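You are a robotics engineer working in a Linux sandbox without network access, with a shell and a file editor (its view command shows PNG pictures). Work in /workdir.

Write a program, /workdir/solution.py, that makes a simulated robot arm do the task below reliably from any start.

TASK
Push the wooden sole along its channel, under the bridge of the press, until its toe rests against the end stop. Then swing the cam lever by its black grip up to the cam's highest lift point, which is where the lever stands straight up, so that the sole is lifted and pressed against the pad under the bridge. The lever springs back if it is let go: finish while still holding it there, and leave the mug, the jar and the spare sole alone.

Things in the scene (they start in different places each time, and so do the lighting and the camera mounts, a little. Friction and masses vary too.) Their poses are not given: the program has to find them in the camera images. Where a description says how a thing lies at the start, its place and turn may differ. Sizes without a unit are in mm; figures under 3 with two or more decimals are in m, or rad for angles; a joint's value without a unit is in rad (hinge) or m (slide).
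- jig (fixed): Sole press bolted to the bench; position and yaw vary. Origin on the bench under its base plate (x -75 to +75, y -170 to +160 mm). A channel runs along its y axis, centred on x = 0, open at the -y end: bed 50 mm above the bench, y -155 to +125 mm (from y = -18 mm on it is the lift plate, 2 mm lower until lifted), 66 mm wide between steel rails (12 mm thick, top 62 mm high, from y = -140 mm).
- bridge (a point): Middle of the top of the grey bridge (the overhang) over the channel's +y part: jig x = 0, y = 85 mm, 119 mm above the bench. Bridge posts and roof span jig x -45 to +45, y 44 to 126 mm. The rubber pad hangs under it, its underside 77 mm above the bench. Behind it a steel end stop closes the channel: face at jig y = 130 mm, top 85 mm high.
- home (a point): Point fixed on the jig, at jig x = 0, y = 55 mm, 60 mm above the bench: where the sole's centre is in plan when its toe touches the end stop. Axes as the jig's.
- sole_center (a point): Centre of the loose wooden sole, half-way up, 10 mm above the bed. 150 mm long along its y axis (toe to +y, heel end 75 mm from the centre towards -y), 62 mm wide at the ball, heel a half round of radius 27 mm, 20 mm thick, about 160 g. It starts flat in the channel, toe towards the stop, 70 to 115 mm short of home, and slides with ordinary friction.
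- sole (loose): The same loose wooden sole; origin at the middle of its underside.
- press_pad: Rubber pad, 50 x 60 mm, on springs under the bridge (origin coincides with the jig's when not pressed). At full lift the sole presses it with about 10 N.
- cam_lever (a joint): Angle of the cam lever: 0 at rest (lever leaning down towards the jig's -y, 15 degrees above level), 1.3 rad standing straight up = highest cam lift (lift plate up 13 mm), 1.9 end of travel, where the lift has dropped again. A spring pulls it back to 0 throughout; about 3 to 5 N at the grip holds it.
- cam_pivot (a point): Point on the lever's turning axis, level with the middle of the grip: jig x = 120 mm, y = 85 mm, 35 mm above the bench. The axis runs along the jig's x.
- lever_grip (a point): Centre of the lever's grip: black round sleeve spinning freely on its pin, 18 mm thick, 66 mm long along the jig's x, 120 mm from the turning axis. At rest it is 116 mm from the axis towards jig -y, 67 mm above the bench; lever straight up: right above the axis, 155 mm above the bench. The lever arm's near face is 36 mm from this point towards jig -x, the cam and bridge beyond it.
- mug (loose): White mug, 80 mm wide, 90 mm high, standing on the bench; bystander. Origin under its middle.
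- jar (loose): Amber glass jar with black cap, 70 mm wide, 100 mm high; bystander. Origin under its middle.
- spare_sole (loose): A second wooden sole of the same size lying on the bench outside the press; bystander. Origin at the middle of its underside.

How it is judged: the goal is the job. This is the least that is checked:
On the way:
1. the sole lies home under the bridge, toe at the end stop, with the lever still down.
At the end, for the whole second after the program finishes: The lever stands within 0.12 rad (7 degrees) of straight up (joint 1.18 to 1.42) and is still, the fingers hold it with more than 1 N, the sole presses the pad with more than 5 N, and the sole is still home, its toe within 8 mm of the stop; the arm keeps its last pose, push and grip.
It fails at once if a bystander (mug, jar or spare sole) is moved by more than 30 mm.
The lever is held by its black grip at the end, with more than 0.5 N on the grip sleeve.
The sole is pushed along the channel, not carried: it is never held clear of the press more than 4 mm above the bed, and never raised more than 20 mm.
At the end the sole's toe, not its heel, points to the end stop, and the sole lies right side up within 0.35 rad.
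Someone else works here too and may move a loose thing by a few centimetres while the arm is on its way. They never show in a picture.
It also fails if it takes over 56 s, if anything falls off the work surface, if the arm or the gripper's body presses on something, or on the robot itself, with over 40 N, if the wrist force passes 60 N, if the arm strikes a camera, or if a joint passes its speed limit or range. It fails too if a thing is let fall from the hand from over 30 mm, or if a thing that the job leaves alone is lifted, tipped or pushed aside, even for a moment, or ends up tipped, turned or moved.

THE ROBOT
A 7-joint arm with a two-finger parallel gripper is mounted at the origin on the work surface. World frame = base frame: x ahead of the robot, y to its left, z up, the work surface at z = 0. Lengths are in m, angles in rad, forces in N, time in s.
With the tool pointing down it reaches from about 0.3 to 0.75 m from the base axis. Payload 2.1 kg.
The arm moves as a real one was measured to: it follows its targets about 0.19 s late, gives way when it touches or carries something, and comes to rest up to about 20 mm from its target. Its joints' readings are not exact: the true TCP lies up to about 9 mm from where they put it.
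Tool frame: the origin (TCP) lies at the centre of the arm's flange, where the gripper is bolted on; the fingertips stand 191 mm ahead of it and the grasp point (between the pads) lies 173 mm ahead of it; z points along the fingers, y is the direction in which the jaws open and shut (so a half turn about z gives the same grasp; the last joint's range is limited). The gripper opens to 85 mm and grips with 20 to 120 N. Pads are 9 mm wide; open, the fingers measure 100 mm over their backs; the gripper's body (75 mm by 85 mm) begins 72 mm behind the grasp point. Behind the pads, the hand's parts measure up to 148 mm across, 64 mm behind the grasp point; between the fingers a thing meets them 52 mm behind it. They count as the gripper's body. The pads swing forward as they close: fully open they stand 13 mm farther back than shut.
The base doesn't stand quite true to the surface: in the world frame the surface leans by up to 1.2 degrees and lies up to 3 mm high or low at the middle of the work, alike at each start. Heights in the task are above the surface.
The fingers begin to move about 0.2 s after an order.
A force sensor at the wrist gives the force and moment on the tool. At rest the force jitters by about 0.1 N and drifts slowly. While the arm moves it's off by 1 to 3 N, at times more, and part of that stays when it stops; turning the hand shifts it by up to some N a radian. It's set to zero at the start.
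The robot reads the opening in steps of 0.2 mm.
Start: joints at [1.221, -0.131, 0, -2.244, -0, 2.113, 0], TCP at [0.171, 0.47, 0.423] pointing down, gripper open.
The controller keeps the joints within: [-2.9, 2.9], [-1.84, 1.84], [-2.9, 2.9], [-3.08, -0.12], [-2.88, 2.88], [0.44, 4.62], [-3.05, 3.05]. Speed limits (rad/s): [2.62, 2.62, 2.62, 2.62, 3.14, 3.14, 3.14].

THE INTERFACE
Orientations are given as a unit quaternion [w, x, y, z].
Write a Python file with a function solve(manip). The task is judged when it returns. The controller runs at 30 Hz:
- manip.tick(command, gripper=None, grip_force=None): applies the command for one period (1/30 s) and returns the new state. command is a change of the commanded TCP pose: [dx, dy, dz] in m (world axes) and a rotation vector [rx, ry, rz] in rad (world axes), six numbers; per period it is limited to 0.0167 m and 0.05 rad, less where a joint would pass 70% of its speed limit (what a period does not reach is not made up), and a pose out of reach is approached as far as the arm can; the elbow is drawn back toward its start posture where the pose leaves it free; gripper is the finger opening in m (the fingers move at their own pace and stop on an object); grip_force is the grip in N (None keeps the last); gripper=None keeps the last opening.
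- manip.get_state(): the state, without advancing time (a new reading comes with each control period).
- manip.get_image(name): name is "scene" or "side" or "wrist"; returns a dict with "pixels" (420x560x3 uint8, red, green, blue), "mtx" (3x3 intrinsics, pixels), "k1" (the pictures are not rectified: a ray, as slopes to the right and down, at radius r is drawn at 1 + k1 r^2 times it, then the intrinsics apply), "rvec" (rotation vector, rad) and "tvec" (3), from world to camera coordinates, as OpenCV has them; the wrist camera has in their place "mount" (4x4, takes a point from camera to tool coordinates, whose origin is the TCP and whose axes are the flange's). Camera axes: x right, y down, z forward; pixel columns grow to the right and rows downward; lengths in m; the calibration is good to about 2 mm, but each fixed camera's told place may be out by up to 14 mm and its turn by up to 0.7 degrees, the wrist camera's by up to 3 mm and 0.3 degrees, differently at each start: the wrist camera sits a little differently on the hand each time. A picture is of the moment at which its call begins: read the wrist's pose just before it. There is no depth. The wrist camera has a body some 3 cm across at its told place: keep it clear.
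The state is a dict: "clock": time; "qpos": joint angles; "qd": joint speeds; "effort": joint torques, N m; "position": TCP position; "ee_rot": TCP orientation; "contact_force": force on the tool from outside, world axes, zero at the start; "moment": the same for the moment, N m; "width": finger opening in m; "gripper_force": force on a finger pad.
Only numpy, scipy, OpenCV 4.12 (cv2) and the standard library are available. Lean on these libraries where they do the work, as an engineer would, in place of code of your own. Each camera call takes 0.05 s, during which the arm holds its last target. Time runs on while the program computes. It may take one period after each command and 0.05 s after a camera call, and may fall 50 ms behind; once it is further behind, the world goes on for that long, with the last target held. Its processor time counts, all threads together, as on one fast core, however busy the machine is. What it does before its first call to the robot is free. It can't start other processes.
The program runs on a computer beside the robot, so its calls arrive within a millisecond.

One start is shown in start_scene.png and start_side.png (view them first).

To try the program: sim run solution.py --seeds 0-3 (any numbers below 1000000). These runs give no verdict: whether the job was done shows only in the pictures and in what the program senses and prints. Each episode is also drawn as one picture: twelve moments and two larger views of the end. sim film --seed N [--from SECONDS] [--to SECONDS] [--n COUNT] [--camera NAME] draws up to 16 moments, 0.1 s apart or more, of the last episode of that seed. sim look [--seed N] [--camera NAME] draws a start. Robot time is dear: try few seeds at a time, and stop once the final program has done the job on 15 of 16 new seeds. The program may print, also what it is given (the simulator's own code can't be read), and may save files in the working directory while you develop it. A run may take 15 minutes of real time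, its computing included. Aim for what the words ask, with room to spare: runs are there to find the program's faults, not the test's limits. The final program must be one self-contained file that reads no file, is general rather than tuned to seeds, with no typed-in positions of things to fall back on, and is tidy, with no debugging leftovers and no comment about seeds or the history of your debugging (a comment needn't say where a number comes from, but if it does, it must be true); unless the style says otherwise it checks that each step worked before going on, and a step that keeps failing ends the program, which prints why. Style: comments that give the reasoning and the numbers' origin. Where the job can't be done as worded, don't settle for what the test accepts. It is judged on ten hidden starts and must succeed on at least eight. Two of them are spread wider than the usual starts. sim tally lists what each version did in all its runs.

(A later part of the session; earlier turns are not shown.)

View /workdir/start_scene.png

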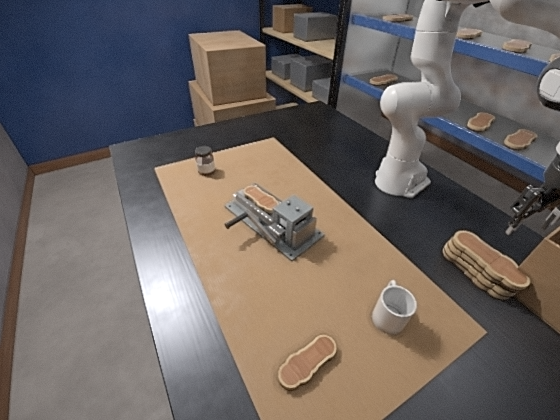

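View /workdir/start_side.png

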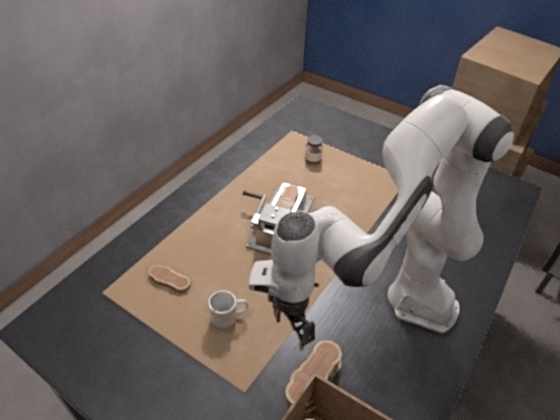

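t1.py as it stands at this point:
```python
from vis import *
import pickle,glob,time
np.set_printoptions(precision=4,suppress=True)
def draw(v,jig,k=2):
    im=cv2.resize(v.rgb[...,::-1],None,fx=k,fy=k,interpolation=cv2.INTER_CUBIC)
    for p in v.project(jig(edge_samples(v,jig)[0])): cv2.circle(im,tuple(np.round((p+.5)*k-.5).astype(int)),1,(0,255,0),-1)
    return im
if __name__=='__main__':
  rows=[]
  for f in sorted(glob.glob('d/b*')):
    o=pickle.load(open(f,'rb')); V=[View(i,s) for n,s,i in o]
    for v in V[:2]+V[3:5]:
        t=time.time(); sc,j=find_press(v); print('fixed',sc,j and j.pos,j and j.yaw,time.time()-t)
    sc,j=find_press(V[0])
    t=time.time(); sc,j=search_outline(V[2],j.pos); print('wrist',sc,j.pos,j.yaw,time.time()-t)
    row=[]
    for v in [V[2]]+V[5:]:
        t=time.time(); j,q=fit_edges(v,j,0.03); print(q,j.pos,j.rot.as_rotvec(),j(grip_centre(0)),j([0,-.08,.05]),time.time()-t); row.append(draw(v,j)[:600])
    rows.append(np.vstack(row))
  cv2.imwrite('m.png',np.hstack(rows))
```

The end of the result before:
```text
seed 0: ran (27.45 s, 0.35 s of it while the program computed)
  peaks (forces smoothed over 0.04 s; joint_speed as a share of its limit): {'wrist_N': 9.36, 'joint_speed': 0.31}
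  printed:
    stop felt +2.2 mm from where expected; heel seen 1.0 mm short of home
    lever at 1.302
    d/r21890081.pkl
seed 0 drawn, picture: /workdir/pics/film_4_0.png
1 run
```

View /workdir/pics/film_4_0.png

```bash
cd /workdir; cat > an.py <<'E'
import sys,pickle,glob
from t1 import *
f=sys.argv[1]; log,pics=pickle.load(open(f,'rb'))
st=int(sys.argv[2]) if len(sys.argv)>2 else 8
for s,c,j,g,tr,F in log[::st]:
    if not j: continue
    J=Pose(Rotation.from_rotvec(j[0]),j[1]); fp=flange_pose(s); p=J.inv()(fp([0,0,.173]))
    e=(J.rot.inv()*fp.rot*Rotation.from_rotvec([np.pi,0,0])).as_rotvec()
    v=lambda a,n=1:' '.join(f'{x:6.{n}f}' for x in a)
    print(f"{s['clock']:5.2f} p {v(p*1e3)} | e {v((p-J.inv()(g))*1e3)} | tr {v(J.rot.inv().apply(tr)*1e3)} | F {v(J.rot.inv().apply(F))} | r {v(e,3)} | {s['width']*1e3:.1f} {s['gripper_force']:.0f}")
ims=[]
for n,s,im in pics:
    if n!='wrist': continue
    j=[l[2] for l in log if l[0]['clock']>s['clock']] or [log[-1][2]]
    J=Pose(Rotation.from_rotvec(j[0][0]),j[0][1]); print(J.pos,j[0][0]); ims.append(draw(View(im,s),J))
cv2.imwrite('m.png',np.vstack([np.hstack(ims[:2]),np.hstack(ims[2:4])]))
E
python3 an.py d/r21890081.pkl
```

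View /workdir/m.png

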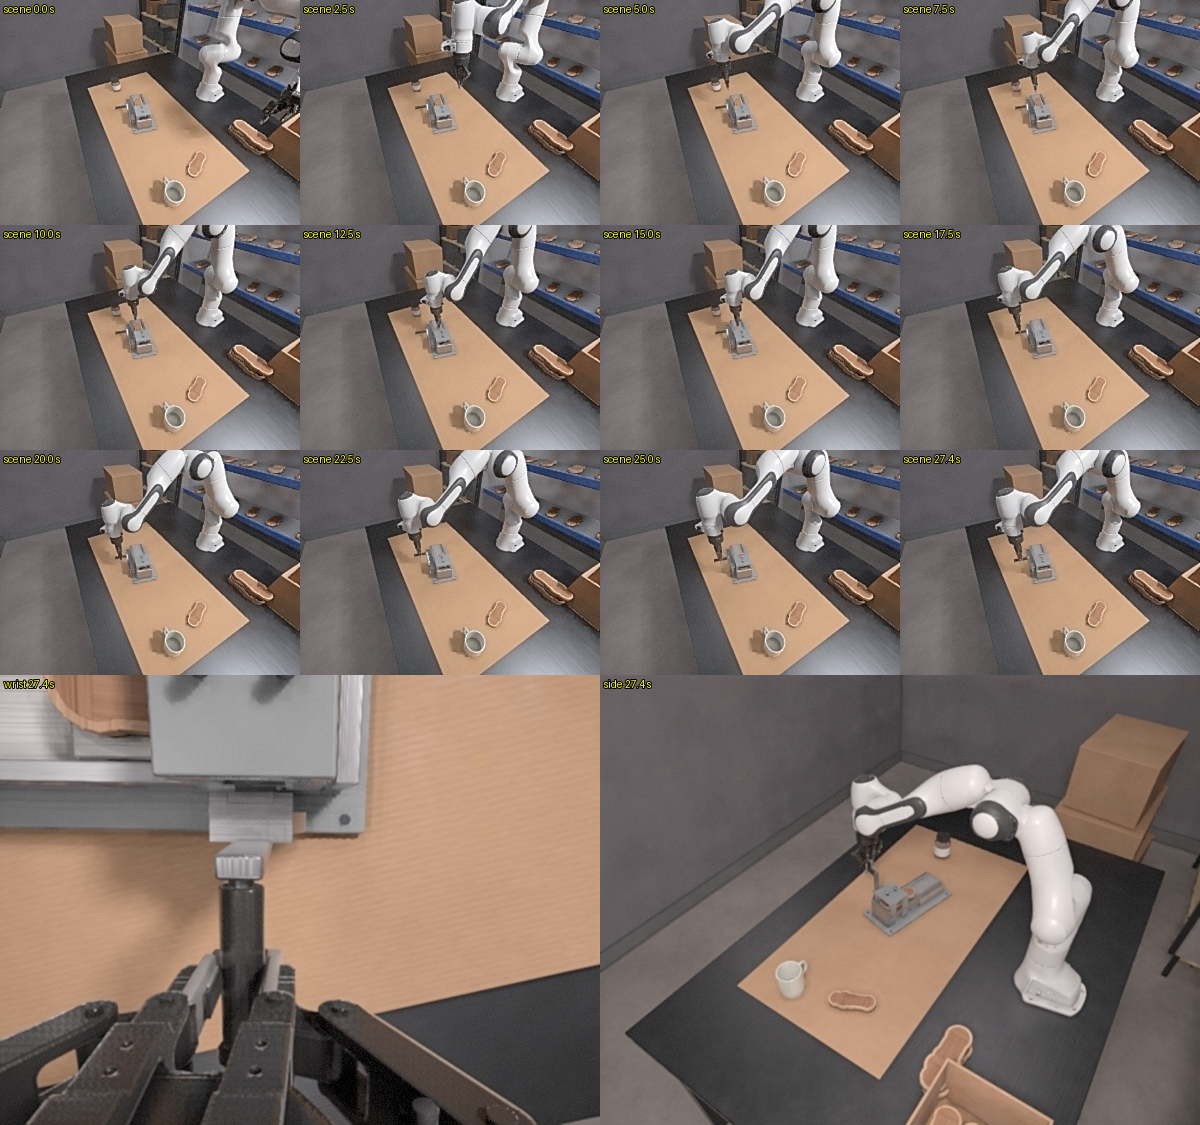

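```text
 0.22 p -478.2  442.7  247.8 | e   -0.1    0.1   -0.0 | tr    0.0    0.0    0.0 | F    0.0    0.0    0.0 | r -0.003  0.003  1.465 | 85.5 0
 0.48 p -476.8  442.1  247.3 | e  -11.4   10.2   -1.5 | tr    0.1   -0.1    0.0 | F   -0.3    0.1    0.2 | r -0.003  0.004  1.462 | 72.0 0
 0.75 p -459.9  432.4  243.9 | e  -24.6   26.0   -7.2 | tr    1.6   -2.6    1.6 | F   -1.3    0.6   -0.3 | r -0.006  0.014  1.425 | 32.0 0
 1.02 p -421.2  404.7  248.3 | e  -30.2   35.9   -6.1 | tr    3.1   -8.0    4.5 | F   -0.3   -0.3   -1.1 | r  0.006  0.016  1.335 | 0.0 0
 1.28 p -368.5  359.4  255.8 | e  -32.5   37.1   -2.7 | tr    2.5  -13.3    5.6 | F    1.5    0.5   -0.2 | r  0.013  0.009  1.215 | 0.0 0
 1.55 p -310.1  303.5  261.9 | e  -36.5   34.1   -1.4 | tr    0.8  -15.5    5.2 | F    2.1    0.2   -0.2 | r  0.015  0.006  1.065 | 0.0 0
 1.82 p -248.2  245.7  266.4 | e  -40.7   32.3   -1.9 | tr   -0.4  -14.8    4.3 | F    2.4    0.3   -0.3 | r  0.018 -0.000  0.894 | 0.0 0
 2.08 p -190.1  185.5  268.5 | e  -49.3   28.5   -4.8 | tr    0.8  -12.3    4.7 | F    5.1   -1.0   -0.3 | r  0.026 -0.006  0.711 | 0.0 0
 2.35 p -126.5  130.6  278.6 | e  -49.2   27.4    0.5 | tr    6.1   -9.0    4.3 | F    4.8   -1.6    1.4 | r  0.031 -0.023  0.526 | 0.0 0
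 2.62 p  -59.8   78.8  283.0 | e  -39.7   24.1    0.5 | tr   10.2   -5.7    2.3 | F    5.3   -3.4    0.2 | r  0.013 -0.031  0.357 | 0.0 0
 2.88 p   -1.5   36.2  283.9 | e  -28.7   21.5   -2.1 | tr   11.7   -3.6    1.4 | F    7.3   -3.5   -0.5 | r  0.007 -0.031  0.212 | 0.0 0
 3.15 p   43.6    0.8  285.8 | e  -17.6   14.9   -2.8 | tr   11.3   -2.6    1.8 | F    7.1   -5.1    0.9 | r -0.000 -0.027  0.097 | 0.0 0
 3.42 p   73.8  -25.4  287.7 | e   -4.7    3.4   -2.2 | tr    9.8   -1.2    2.5 | F    7.5   -6.2   -0.0 | r -0.007 -0.023  0.024 | 0.0 0
 3.68 p   86.6  -33.6  288.1 | e    6.6   -3.6   -1.9 | tr    9.0   -0.4    2.9 | F    7.2   -6.0   -0.2 | r -0.012 -0.020  0.006 | 0.0 0
 3.95 p   88.0  -31.0  288.2 | e    8.0   -1.0   -1.8 | tr    9.0   -0.4    2.9 | F    7.1   -5.4   -0.0 | r -0.006 -0.018  0.009 | 0.0 0
 4.48 p   74.6  -42.4  278.9 | e   11.7    3.2   17.5 | tr    5.7   -0.5    3.6 | F    6.7   -5.5   -0.2 | r  0.035  0.004 -0.012 | 0.0 0
 4.75 p   66.3  -47.1  253.2 | e   12.1    8.3   46.9 | tr    1.5   -1.0    1.1 | F    7.1   -6.0    1.2 | r  0.037  0.022 -0.021 | 0.0 0
 5.02 p   53.3  -58.8  191.9 | e    3.3    1.2   11.9 | tr   -1.0   -1.6   -3.5 | F    7.6   -5.9   -0.1 | r  0.029  0.032 -0.023 | 0.0 0
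 5.28 p   47.6  -61.1  170.4 | e   -2.4   -1.1   -9.6 | tr   -1.0   -1.6   -3.5 | F    6.4   -6.5   -1.6 | r  0.029  0.038 -0.021 | 0.0 0
 5.60 p   49.1  -62.7  169.9 | e   -0.0    2.5   -8.3 | tr   -0.8   -1.7   -2.2 | F    6.7   -5.8   -0.4 | r  0.035  0.034 -0.022 | 0.0 0
 5.87 p   47.4  -69.8  165.8 | e   22.1   22.5   17.8 | tr   -0.6   -2.3    2.6 | F    7.6   -5.1    0.3 | r  0.036  0.032 -0.024 | 0.0 0
 6.13 p   23.3 -105.0  133.7 | e   21.9   14.4   15.9 | tr   -5.0   -3.7    3.2 | F    7.6   -4.9    0.7 | r  0.035  0.035 -0.028 | 0.0 0
 6.40 p   -2.2 -127.3  109.4 | e   -2.2   -6.3   -6.6 | tr   -7.6   -2.0    4.7 | F    5.6   -7.5   -1.2 | r  0.036  0.042 -0.030 | 0.0 0
 6.67 p   -2.7 -120.2  114.9 | e   -2.7    0.8   -1.1 | tr   -5.7    0.0    7.4 | F    6.3   -6.2   -0.6 | r  0.040  0.032 -0.016 | 0.0 0
 6.93 p   -1.4 -118.5  117.7 | e   -1.4    2.5    1.7 | tr   -4.7   -1.2    7.0 | F    6.5   -5.6   -0.2 | r  0.041  0.027 -0.011 | 0.0 0
 7.20 p   -1.8 -120.4  117.4 | e   -1.8    0.6    1.4 | tr   -3.9   -2.1    6.1 | F    6.6   -5.5   -0.2 | r  0.042  0.028 -0.013 | 0.0 0
 7.47 p   -1.9 -120.7  117.2 | e   -1.9    0.3    1.2 | tr   -2.9   -2.2    5.4 | F    6.8   -5.5   -0.5 | r  0.043  0.028 -0.012 | 0.0 0
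 7.73 p   -2.0 -120.6  116.9 | e   -2.0    0.4    1.1 | tr   -1.9   -2.5    4.9 | F    0.0    0.0    0.0 | r  0.044  0.028 -0.011 | 0.0 0
 8.00 p   -2.1 -120.6  116.8 | e   -2.1    0.4    9.5 | tr   -0.8   -2.7    4.3 | F    0.0    0.1    0.0 | r  0.045  0.029 -0.010 | 0.0 0
 8.27 p   -1.8 -121.0  110.0 | e   -1.8    0.0   18.0 | tr    0.3   -2.9    1.2 | F   -0.3   -0.1    0.8 | r  0.044  0.026 -0.011 | 0.0 0
 8.53 p   -1.7 -121.5   89.6 | e   -1.7   -0.5   10.7 | tr    1.2   -2.8   -2.3 | F   -0.4   -0.4    0.5 | r  0.041  0.028 -0.011 | 0.0 0
 8.80 p   -1.5 -121.4   74.0 | e   -1.5   -0.4   -2.0 | tr    2.1   -2.5   -2.6 | F    0.3   -0.3   -0.1 | r  0.039  0.031 -0.011 | 0.0 0
 9.07 p   -1.3 -120.7   72.3 | e   -1.3    0.3   -3.7 | tr    2.8   -2.4   -0.8 | F   -0.2   -0.4    0.4 | r  0.040  0.030 -0.011 | 0.0 0
 9.33 p   -1.3 -120.4   72.2 | e   -1.3    0.6   -3.8 | tr    3.5   -2.6    1.2 | F   -0.1   -0.3    0.3 | r  0.042  0.030 -0.010 | 0.0 0
 9.60 p   -0.7 -120.7   72.6 | e   -0.7    0.3   -3.4 | tr    4.2   -2.9    3.2 | F   -0.1   -0.3    0.2 | r  0.042  0.029 -0.009 | 0.0 0
 9.87 p    0.9 -121.1   73.7 | e    0.9   -0.1   -2.3 | tr    4.2   -2.9    4.8 | F   -0.2   -0.2    0.2 | r  0.041  0.026 -0.008 | 0.0 0
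10.13 p    1.4 -121.2   74.0 | e    1.4   -0.2   -2.0 | tr    3.5   -2.9    5.9 | F   -0.2   -0.2    0.2 | r  0.041  0.025 -0.007 | 0.0 0
10.40 p    1.5 -121.0   74.1 | e    1.5   -3.5   -1.9 | tr    2.7   -2.8    7.0 | F    0.0   -0.0   -0.1 | r  0.042  0.025 -0.005 | 0.0 0
10.67 p    2.7 -115.5   75.2 | e    2.7  -10.4   -0.8 | tr    1.7   -2.8    7.7 | F    0.4   -0.4    0.0 | r  0.044  0.023  0.004 | 0.0 0
10.93 p    4.3 -104.1   76.2 | e    4.3  -12.2    0.2 | tr   -0.1   -2.8    7.9 | F   -0.1   -0.4   -0.2 | r  0.047  0.022  0.010 | 0.0 0
11.20 p    4.4  -92.4   76.4 | e    4.4  -13.9    0.4 | tr   -2.6   -2.8    7.7 | F    0.0   -0.5   -0.4 | r  0.048  0.023  0.009 | -0.0 0
11.47 p    1.6  -78.7   76.2 | e    1.6  -13.5    0.2 | tr   -4.3   -2.8    7.5 | F    0.0   -0.4   -0.6 | r  0.048  0.028  0.009 | -0.0 0
11.73 p   -0.6  -65.1   76.3 | e   -0.6  -13.2    0.3 | tr   -4.6   -2.8    7.4 | F   -0.0   -0.5    0.1 | r  0.048  0.031  0.010 | -0.0 0
12.00 p   -1.1  -51.8   76.5 | e   -1.1  -13.3    0.5 | tr   -4.1   -2.8    7.1 | F    0.3   -0.4   -0.4 | r  0.048  0.032  0.009 | -0.0 0
12.27 p   -1.2  -38.4   77.0 | e   -1.2  -10.8    1.0 | tr   -3.6   -2.8    6.7 | F    0.2   -0.2   -0.4 | r  0.048  0.033  0.010 | -0.0 0
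12.53 p   -1.4  -29.6   77.3 | e   -1.4   -7.3    1.3 | tr   -2.9   -2.8    6.1 | F   -0.2    0.4   -0.3 | r  0.048  0.033  0.010 | -0.0 0
12.80 p   -1.5  -25.8   77.4 | e   -1.5   -8.8    1.4 | tr   -2.1   -2.8    5.4 | F   -0.1   -0.5   -0.4 | r  0.046  0.033  0.009 | -0.0 1
13.07 p   -1.6  -25.6   77.4 | e   -1.6  -13.9    1.4 | tr   -1.3   -2.8    4.7 | F    0.2   -2.7   -0.8 | r  0.042  0.033  0.008 | -0.0 2
13.33 p   -1.6  -25.2   77.4 | e   -1.6  -18.9    1.4 | tr   -0.4   -2.8    3.9 | F    0.3   -4.9   -0.9 | r  0.037  0.033  0.008 | -0.0 3
13.60 p   -1.6  -24.9   77.4 | e   -1.6  -23.9    1.4 | tr    0.5   -2.8    3.2 | F   -0.0   -7.0   -0.9 | r  0.033  0.033  0.007 | -0.0 4
13.87 p   -1.6  -24.7   77.4 | e   -1.6  -20.6    1.4 | tr    1.3   -2.8    2.4 | F    0.1   -9.3   -0.7 | r  0.029  0.032  0.007 | -0.0 5
14.13 p   -1.6  -25.5   77.4 | e   -1.6   -0.7    1.4 | tr    2.2   -2.8    1.7 | F   -0.1   -4.3   -0.7 | r  0.029  0.032  0.005 | -0.0 1
14.40 p   -0.7  -32.1   77.3 | e   -0.7   10.7    1.3 | tr    2.8   -2.8    0.9 | F   -0.0    0.6   -0.0 | r  0.026  0.030 -0.005 | 0.0 0
14.67 p   -0.4  -46.2   76.9 | e   -0.4   -1.4    0.9 | tr    2.9   -2.8    0.7 | F    0.2   -0.2   -0.1 | r  0.023  0.030 -0.016 | 0.0 0
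14.93 p   -0.1  -47.3   77.1 | e   -0.1   -2.5  -27.7 | tr    3.1   -1.7    0.3 | F   -0.1    0.2   -0.4 | r  0.023  0.030 -0.016 | 0.0 0
15.20 p    6.6  -48.2  106.6 | e    6.6   -3.4  -52.7 | tr    1.6   -0.3    6.6 | F   -0.9    0.6   -1.3 | r  0.024  0.016 -0.017 | 0.0 0
15.47 p    7.4  -48.5  169.2 | e   -2.9   -5.4   -3.1 | tr   -2.6    1.8   14.0 | F    0.5   -0.2    0.5 | r  0.025  0.003 -0.015 | 0.0 0
15.73 p   16.7  -43.3  189.8 | e  -45.7   -8.7    5.9 | tr   -3.4    3.5    9.1 | F   -0.4   -0.2    0.2 | r  0.025 -0.005 -0.005 | 28.4 0
16.00 p   63.6  -33.6  197.1 | e  -26.4   -3.6    7.1 | tr    4.1    4.8    3.1 | F    0.1    0.7   -0.1 | r  0.026 -0.009  0.009 | 59.9 0
16.27 p   91.1  -29.7  187.8 | e    1.1    0.3   -2.2 | tr    4.1    4.8    3.1 | F    1.0    0.2   -0.4 | r  0.025 -0.001  0.013 | 59.9 0
16.58 p   94.2  -28.4  186.7 | e    2.3    0.4    0.9 | tr    3.7    4.8    3.4 | F   -0.2    0.1    0.0 | r  0.028  0.012  0.015 | 59.9 0
16.85 p   93.4  -28.2  179.3 | e  -17.3    1.8   39.4 | tr    2.4    4.5    3.6 | F   -0.3    0.5    1.2 | r  0.027  0.023  0.015 | 59.9 0
17.12 p  106.1  -26.4  133.1 | e  -13.9    4.3   16.0 | tr    7.2    3.2   -2.5 | F    0.3   -0.1    1.0 | r  0.027  0.036  0.015 | 59.9 0
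17.38 p  118.5  -27.6  106.1 | e   -1.5    3.0  -11.0 | tr   11.2    1.2   -1.6 | F   -0.0    0.2   -1.3 | r  0.025  0.043  0.012 | 59.9 0
17.65 p  127.9  -29.1  112.8 | e    7.9    1.5   -4.3 | tr    9.6   -0.1    2.8 | F    0.0    0.8   -0.6 | r  0.025  0.025  0.010 | 59.9 0
17.92 p  129.1  -29.9  113.9 | e    9.1    0.8   -3.2 | tr    4.9   -0.7    4.6 | F   -0.2    0.4   -0.1 | r  0.024  0.022  0.009 | 59.9 0
18.18 p  129.1  -30.2  114.0 | e    9.1    0.4   -3.1 | tr    0.1   -1.0    6.3 | F    0.1    0.4   -0.1 | r  0.024  0.022  0.008 | 59.9 0
18.45 p  127.9  -30.4  115.5 | e    7.9    0.3   -1.6 | tr   -4.7   -1.2    7.7 | F    0.2    0.3    0.0 | r  0.024  0.022  0.008 | 59.9 0
18.72 p  122.8  -30.6  117.0 | e    2.8    0.0    5.1 | tr   -7.8   -1.3    8.1 | F   -0.1    0.3   -0.1 | r  0.024  0.026  0.008 | 59.9 0
18.98 p  115.6  -30.9  110.7 | e   -4.4   -0.3   20.1 | tr   -7.7   -1.2    7.1 | F    0.4    0.5    0.2 | r  0.024  0.037  0.008 | 59.9 0
19.25 p  111.3  -31.0   92.1 | e   -8.7   -0.4   21.5 | tr   -4.0   -1.0    2.5 | F   -0.6   -0.3    1.0 | r  0.024  0.039  0.007 | 59.9 0
19.52 p  111.2  -30.8   67.8 | e   -8.8   -0.2    0.7 | tr    0.6   -0.8   -1.1 | F   -0.3    0.1   -0.5 | r  0.023  0.041  0.007 | 59.9 0
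19.78 p  113.4  -30.7   63.9 | e   -6.6   -0.1   -3.2 | tr    5.1   -0.8    0.4 | F   -0.4    0.1   -0.3 | r  0.023  0.039  0.007 | 59.9 0
20.05 p  119.6  -30.7   67.8 | e   -0.4   -0.1    0.7 | tr    7.0   -0.7    1.0 | F    0.0    0.0    0.0 | r  0.024  0.028  0.006 | 59.9 0
20.32 p  121.2  -30.6   67.3 | e    1.2    0.0    0.2 | tr    7.0   -0.7    1.0 | F   -0.1    0.2   -0.1 | r  0.024  0.027  0.007 | 46.7 0
20.58 p  121.3  -31.0   66.8 | e    1.3   -0.4   -0.3 | tr    7.0   -0.7    1.0 | F   -0.3   -0.1    0.3 | r  0.024  0.027  0.005 | 15.1 53
20.85 p  121.3  -31.0   66.9 | e    1.3   -0.4   -0.2 | tr    7.0   -0.7    1.0 | F   -0.5    0.3    0.5 | r  0.024  0.027  0.005 | 15.1 53
21.12 p  121.3  -31.0   66.9 | e    1.3   -0.5   -0.6 | tr    7.0   -0.7    1.1 | F   -0.6    0.3    0.5 | r  0.024  0.027  0.005 | 15.1 53
21.38 p  121.4  -31.0   66.9 | e    1.4   -1.6   -4.3 | tr    7.0   -0.6    1.4 | F   -0.9    0.5    0.3 | r  0.024  0.027  0.005 | 15.1 53
21.65 p  121.5  -31.0   67.3 | e    1.5   -4.2  -11.3 | tr    7.0    0.0    3.2 | F   -2.5    0.8    0.1 | r  0.024  0.027  0.005 | 15.1 53
21.92 p  121.6  -30.2   70.3 | e    1.6   -7.9  -18.4 | tr    7.0    2.1    7.8 | F   -2.4    0.0   -2.0 | r  0.024  0.033  0.006 | 15.1 53
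22.18 p  121.9  -25.5   84.3 | e    1.9  -10.0  -16.2 | tr    7.0    5.5   13.6 | F   -3.1   -1.4   -2.4 | r  0.024  0.037  0.014 | 15.1 53
22.45 p  122.3  -15.7  103.5 | e    2.3   -9.3   -9.2 | tr    7.0    7.7   16.6 | F   -3.4   -1.1   -2.1 | r  0.024  0.036  0.017 | 15.1 53
22.72 p  122.8   -4.3  118.6 | e    2.8   -9.4   -5.9 | tr    7.0    8.4   17.3 | F   -3.5   -2.3   -1.5 | r  0.025  0.035  0.016 | 15.1 53
22.98 p  123.2    7.8  130.6 | e    3.2  -10.6   -4.2 | tr    7.0    8.6   17.5 | F   -3.0   -1.9   -1.5 | r  0.026  0.034  0.016 | 15.1 53
23.25 p  123.6   20.7  140.2 | e    3.6  -12.0   -2.8 | tr    7.0    9.2   17.8 | F   -3.1   -2.7   -1.7 | r  0.027  0.034  0.015 | 15.1 53
23.52 p  124.1   35.9  148.5 | e    4.1  -11.1   -0.4 | tr    7.0   10.0   18.1 | F   -2.7   -3.0   -1.4 | r  0.028  0.034  0.015 | 15.1 53
23.78 p  124.5   51.6  154.3 | e    4.5   -8.8    1.9 | tr    7.0   10.3   18.2 | F   -2.7   -2.9   -1.7 | r  0.030  0.031  0.015 | 15.1 53
24.05 p  124.7   65.0  157.7 | e    4.7   -6.7    3.4 | tr    7.0   10.1   18.2 | F    0.3   -2.3   -4.3 | r  0.032  0.026  0.014 | 15.1 53
24.32 p  124.9   74.2  158.9 | e    4.9   -5.7    4.1 | tr    7.0   10.1   18.2 | F    1.7   -2.1   -5.3 | r  0.032  0.023  0.014 | 15.1 53
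24.58 p  125.1   81.2  159.4 | e    5.1   -3.2    4.4 | tr    7.0   10.6   18.2 | F    0.8   -2.8   -5.1 | r  0.033  0.022  0.014 | 15.1 53
24.85 p  125.2   84.7  159.5 | e    5.2   -0.3    4.5 | tr    7.0   11.0   18.2 | F    0.5   -2.7   -5.2 | r  0.033  0.021  0.014 | 15.1 53
25.12 p  125.2   85.0  159.6 | e    5.2   -0.0    4.6 | tr    7.0   11.0   18.2 | F    0.8   -2.6   -5.1 | r  0.033  0.022  0.014 | 15.1 53
25.38 p  125.2   85.0  159.5 | e    5.2   -0.0    4.5 | tr    7.0   11.0   18.2 | F    0.8   -2.7   -5.1 | r  0.033  0.022  0.014 | 15.1 53
25.65 p  125.2   85.1  159.5 | e    5.2    0.1    4.5 | tr    7.0   11.0   18.2 | F    0.9   -2.7   -5.2 | r  0.033  0.022  0.014 | 15.1 53
25.92 p  125.2   85.2  159.5 | e    5.2    0.2    4.5 | tr    7.0   11.0   18.2 | F    0.9   -2.6   -5.1 | r  0.033  0.022  0.014 | 15.1 53
[ 0.5468 -0.0798  0.0058] [-0.0365 -0.0169 -0.2227]
[ 0.5468 -0.0762  0.0057] [-0.0363 -0.0164 -0.2201]
[ 0.5479 -0.078   0.0059] [-0.0397 -0.0267 -0.2221]
[ 0.5479 -0.078   0.0059] [-0.0397 -0.0267 -0.2221]
[ 0.5479 -0.078   0.0059] [-0.0397 -0.0267 -0.2221]
```

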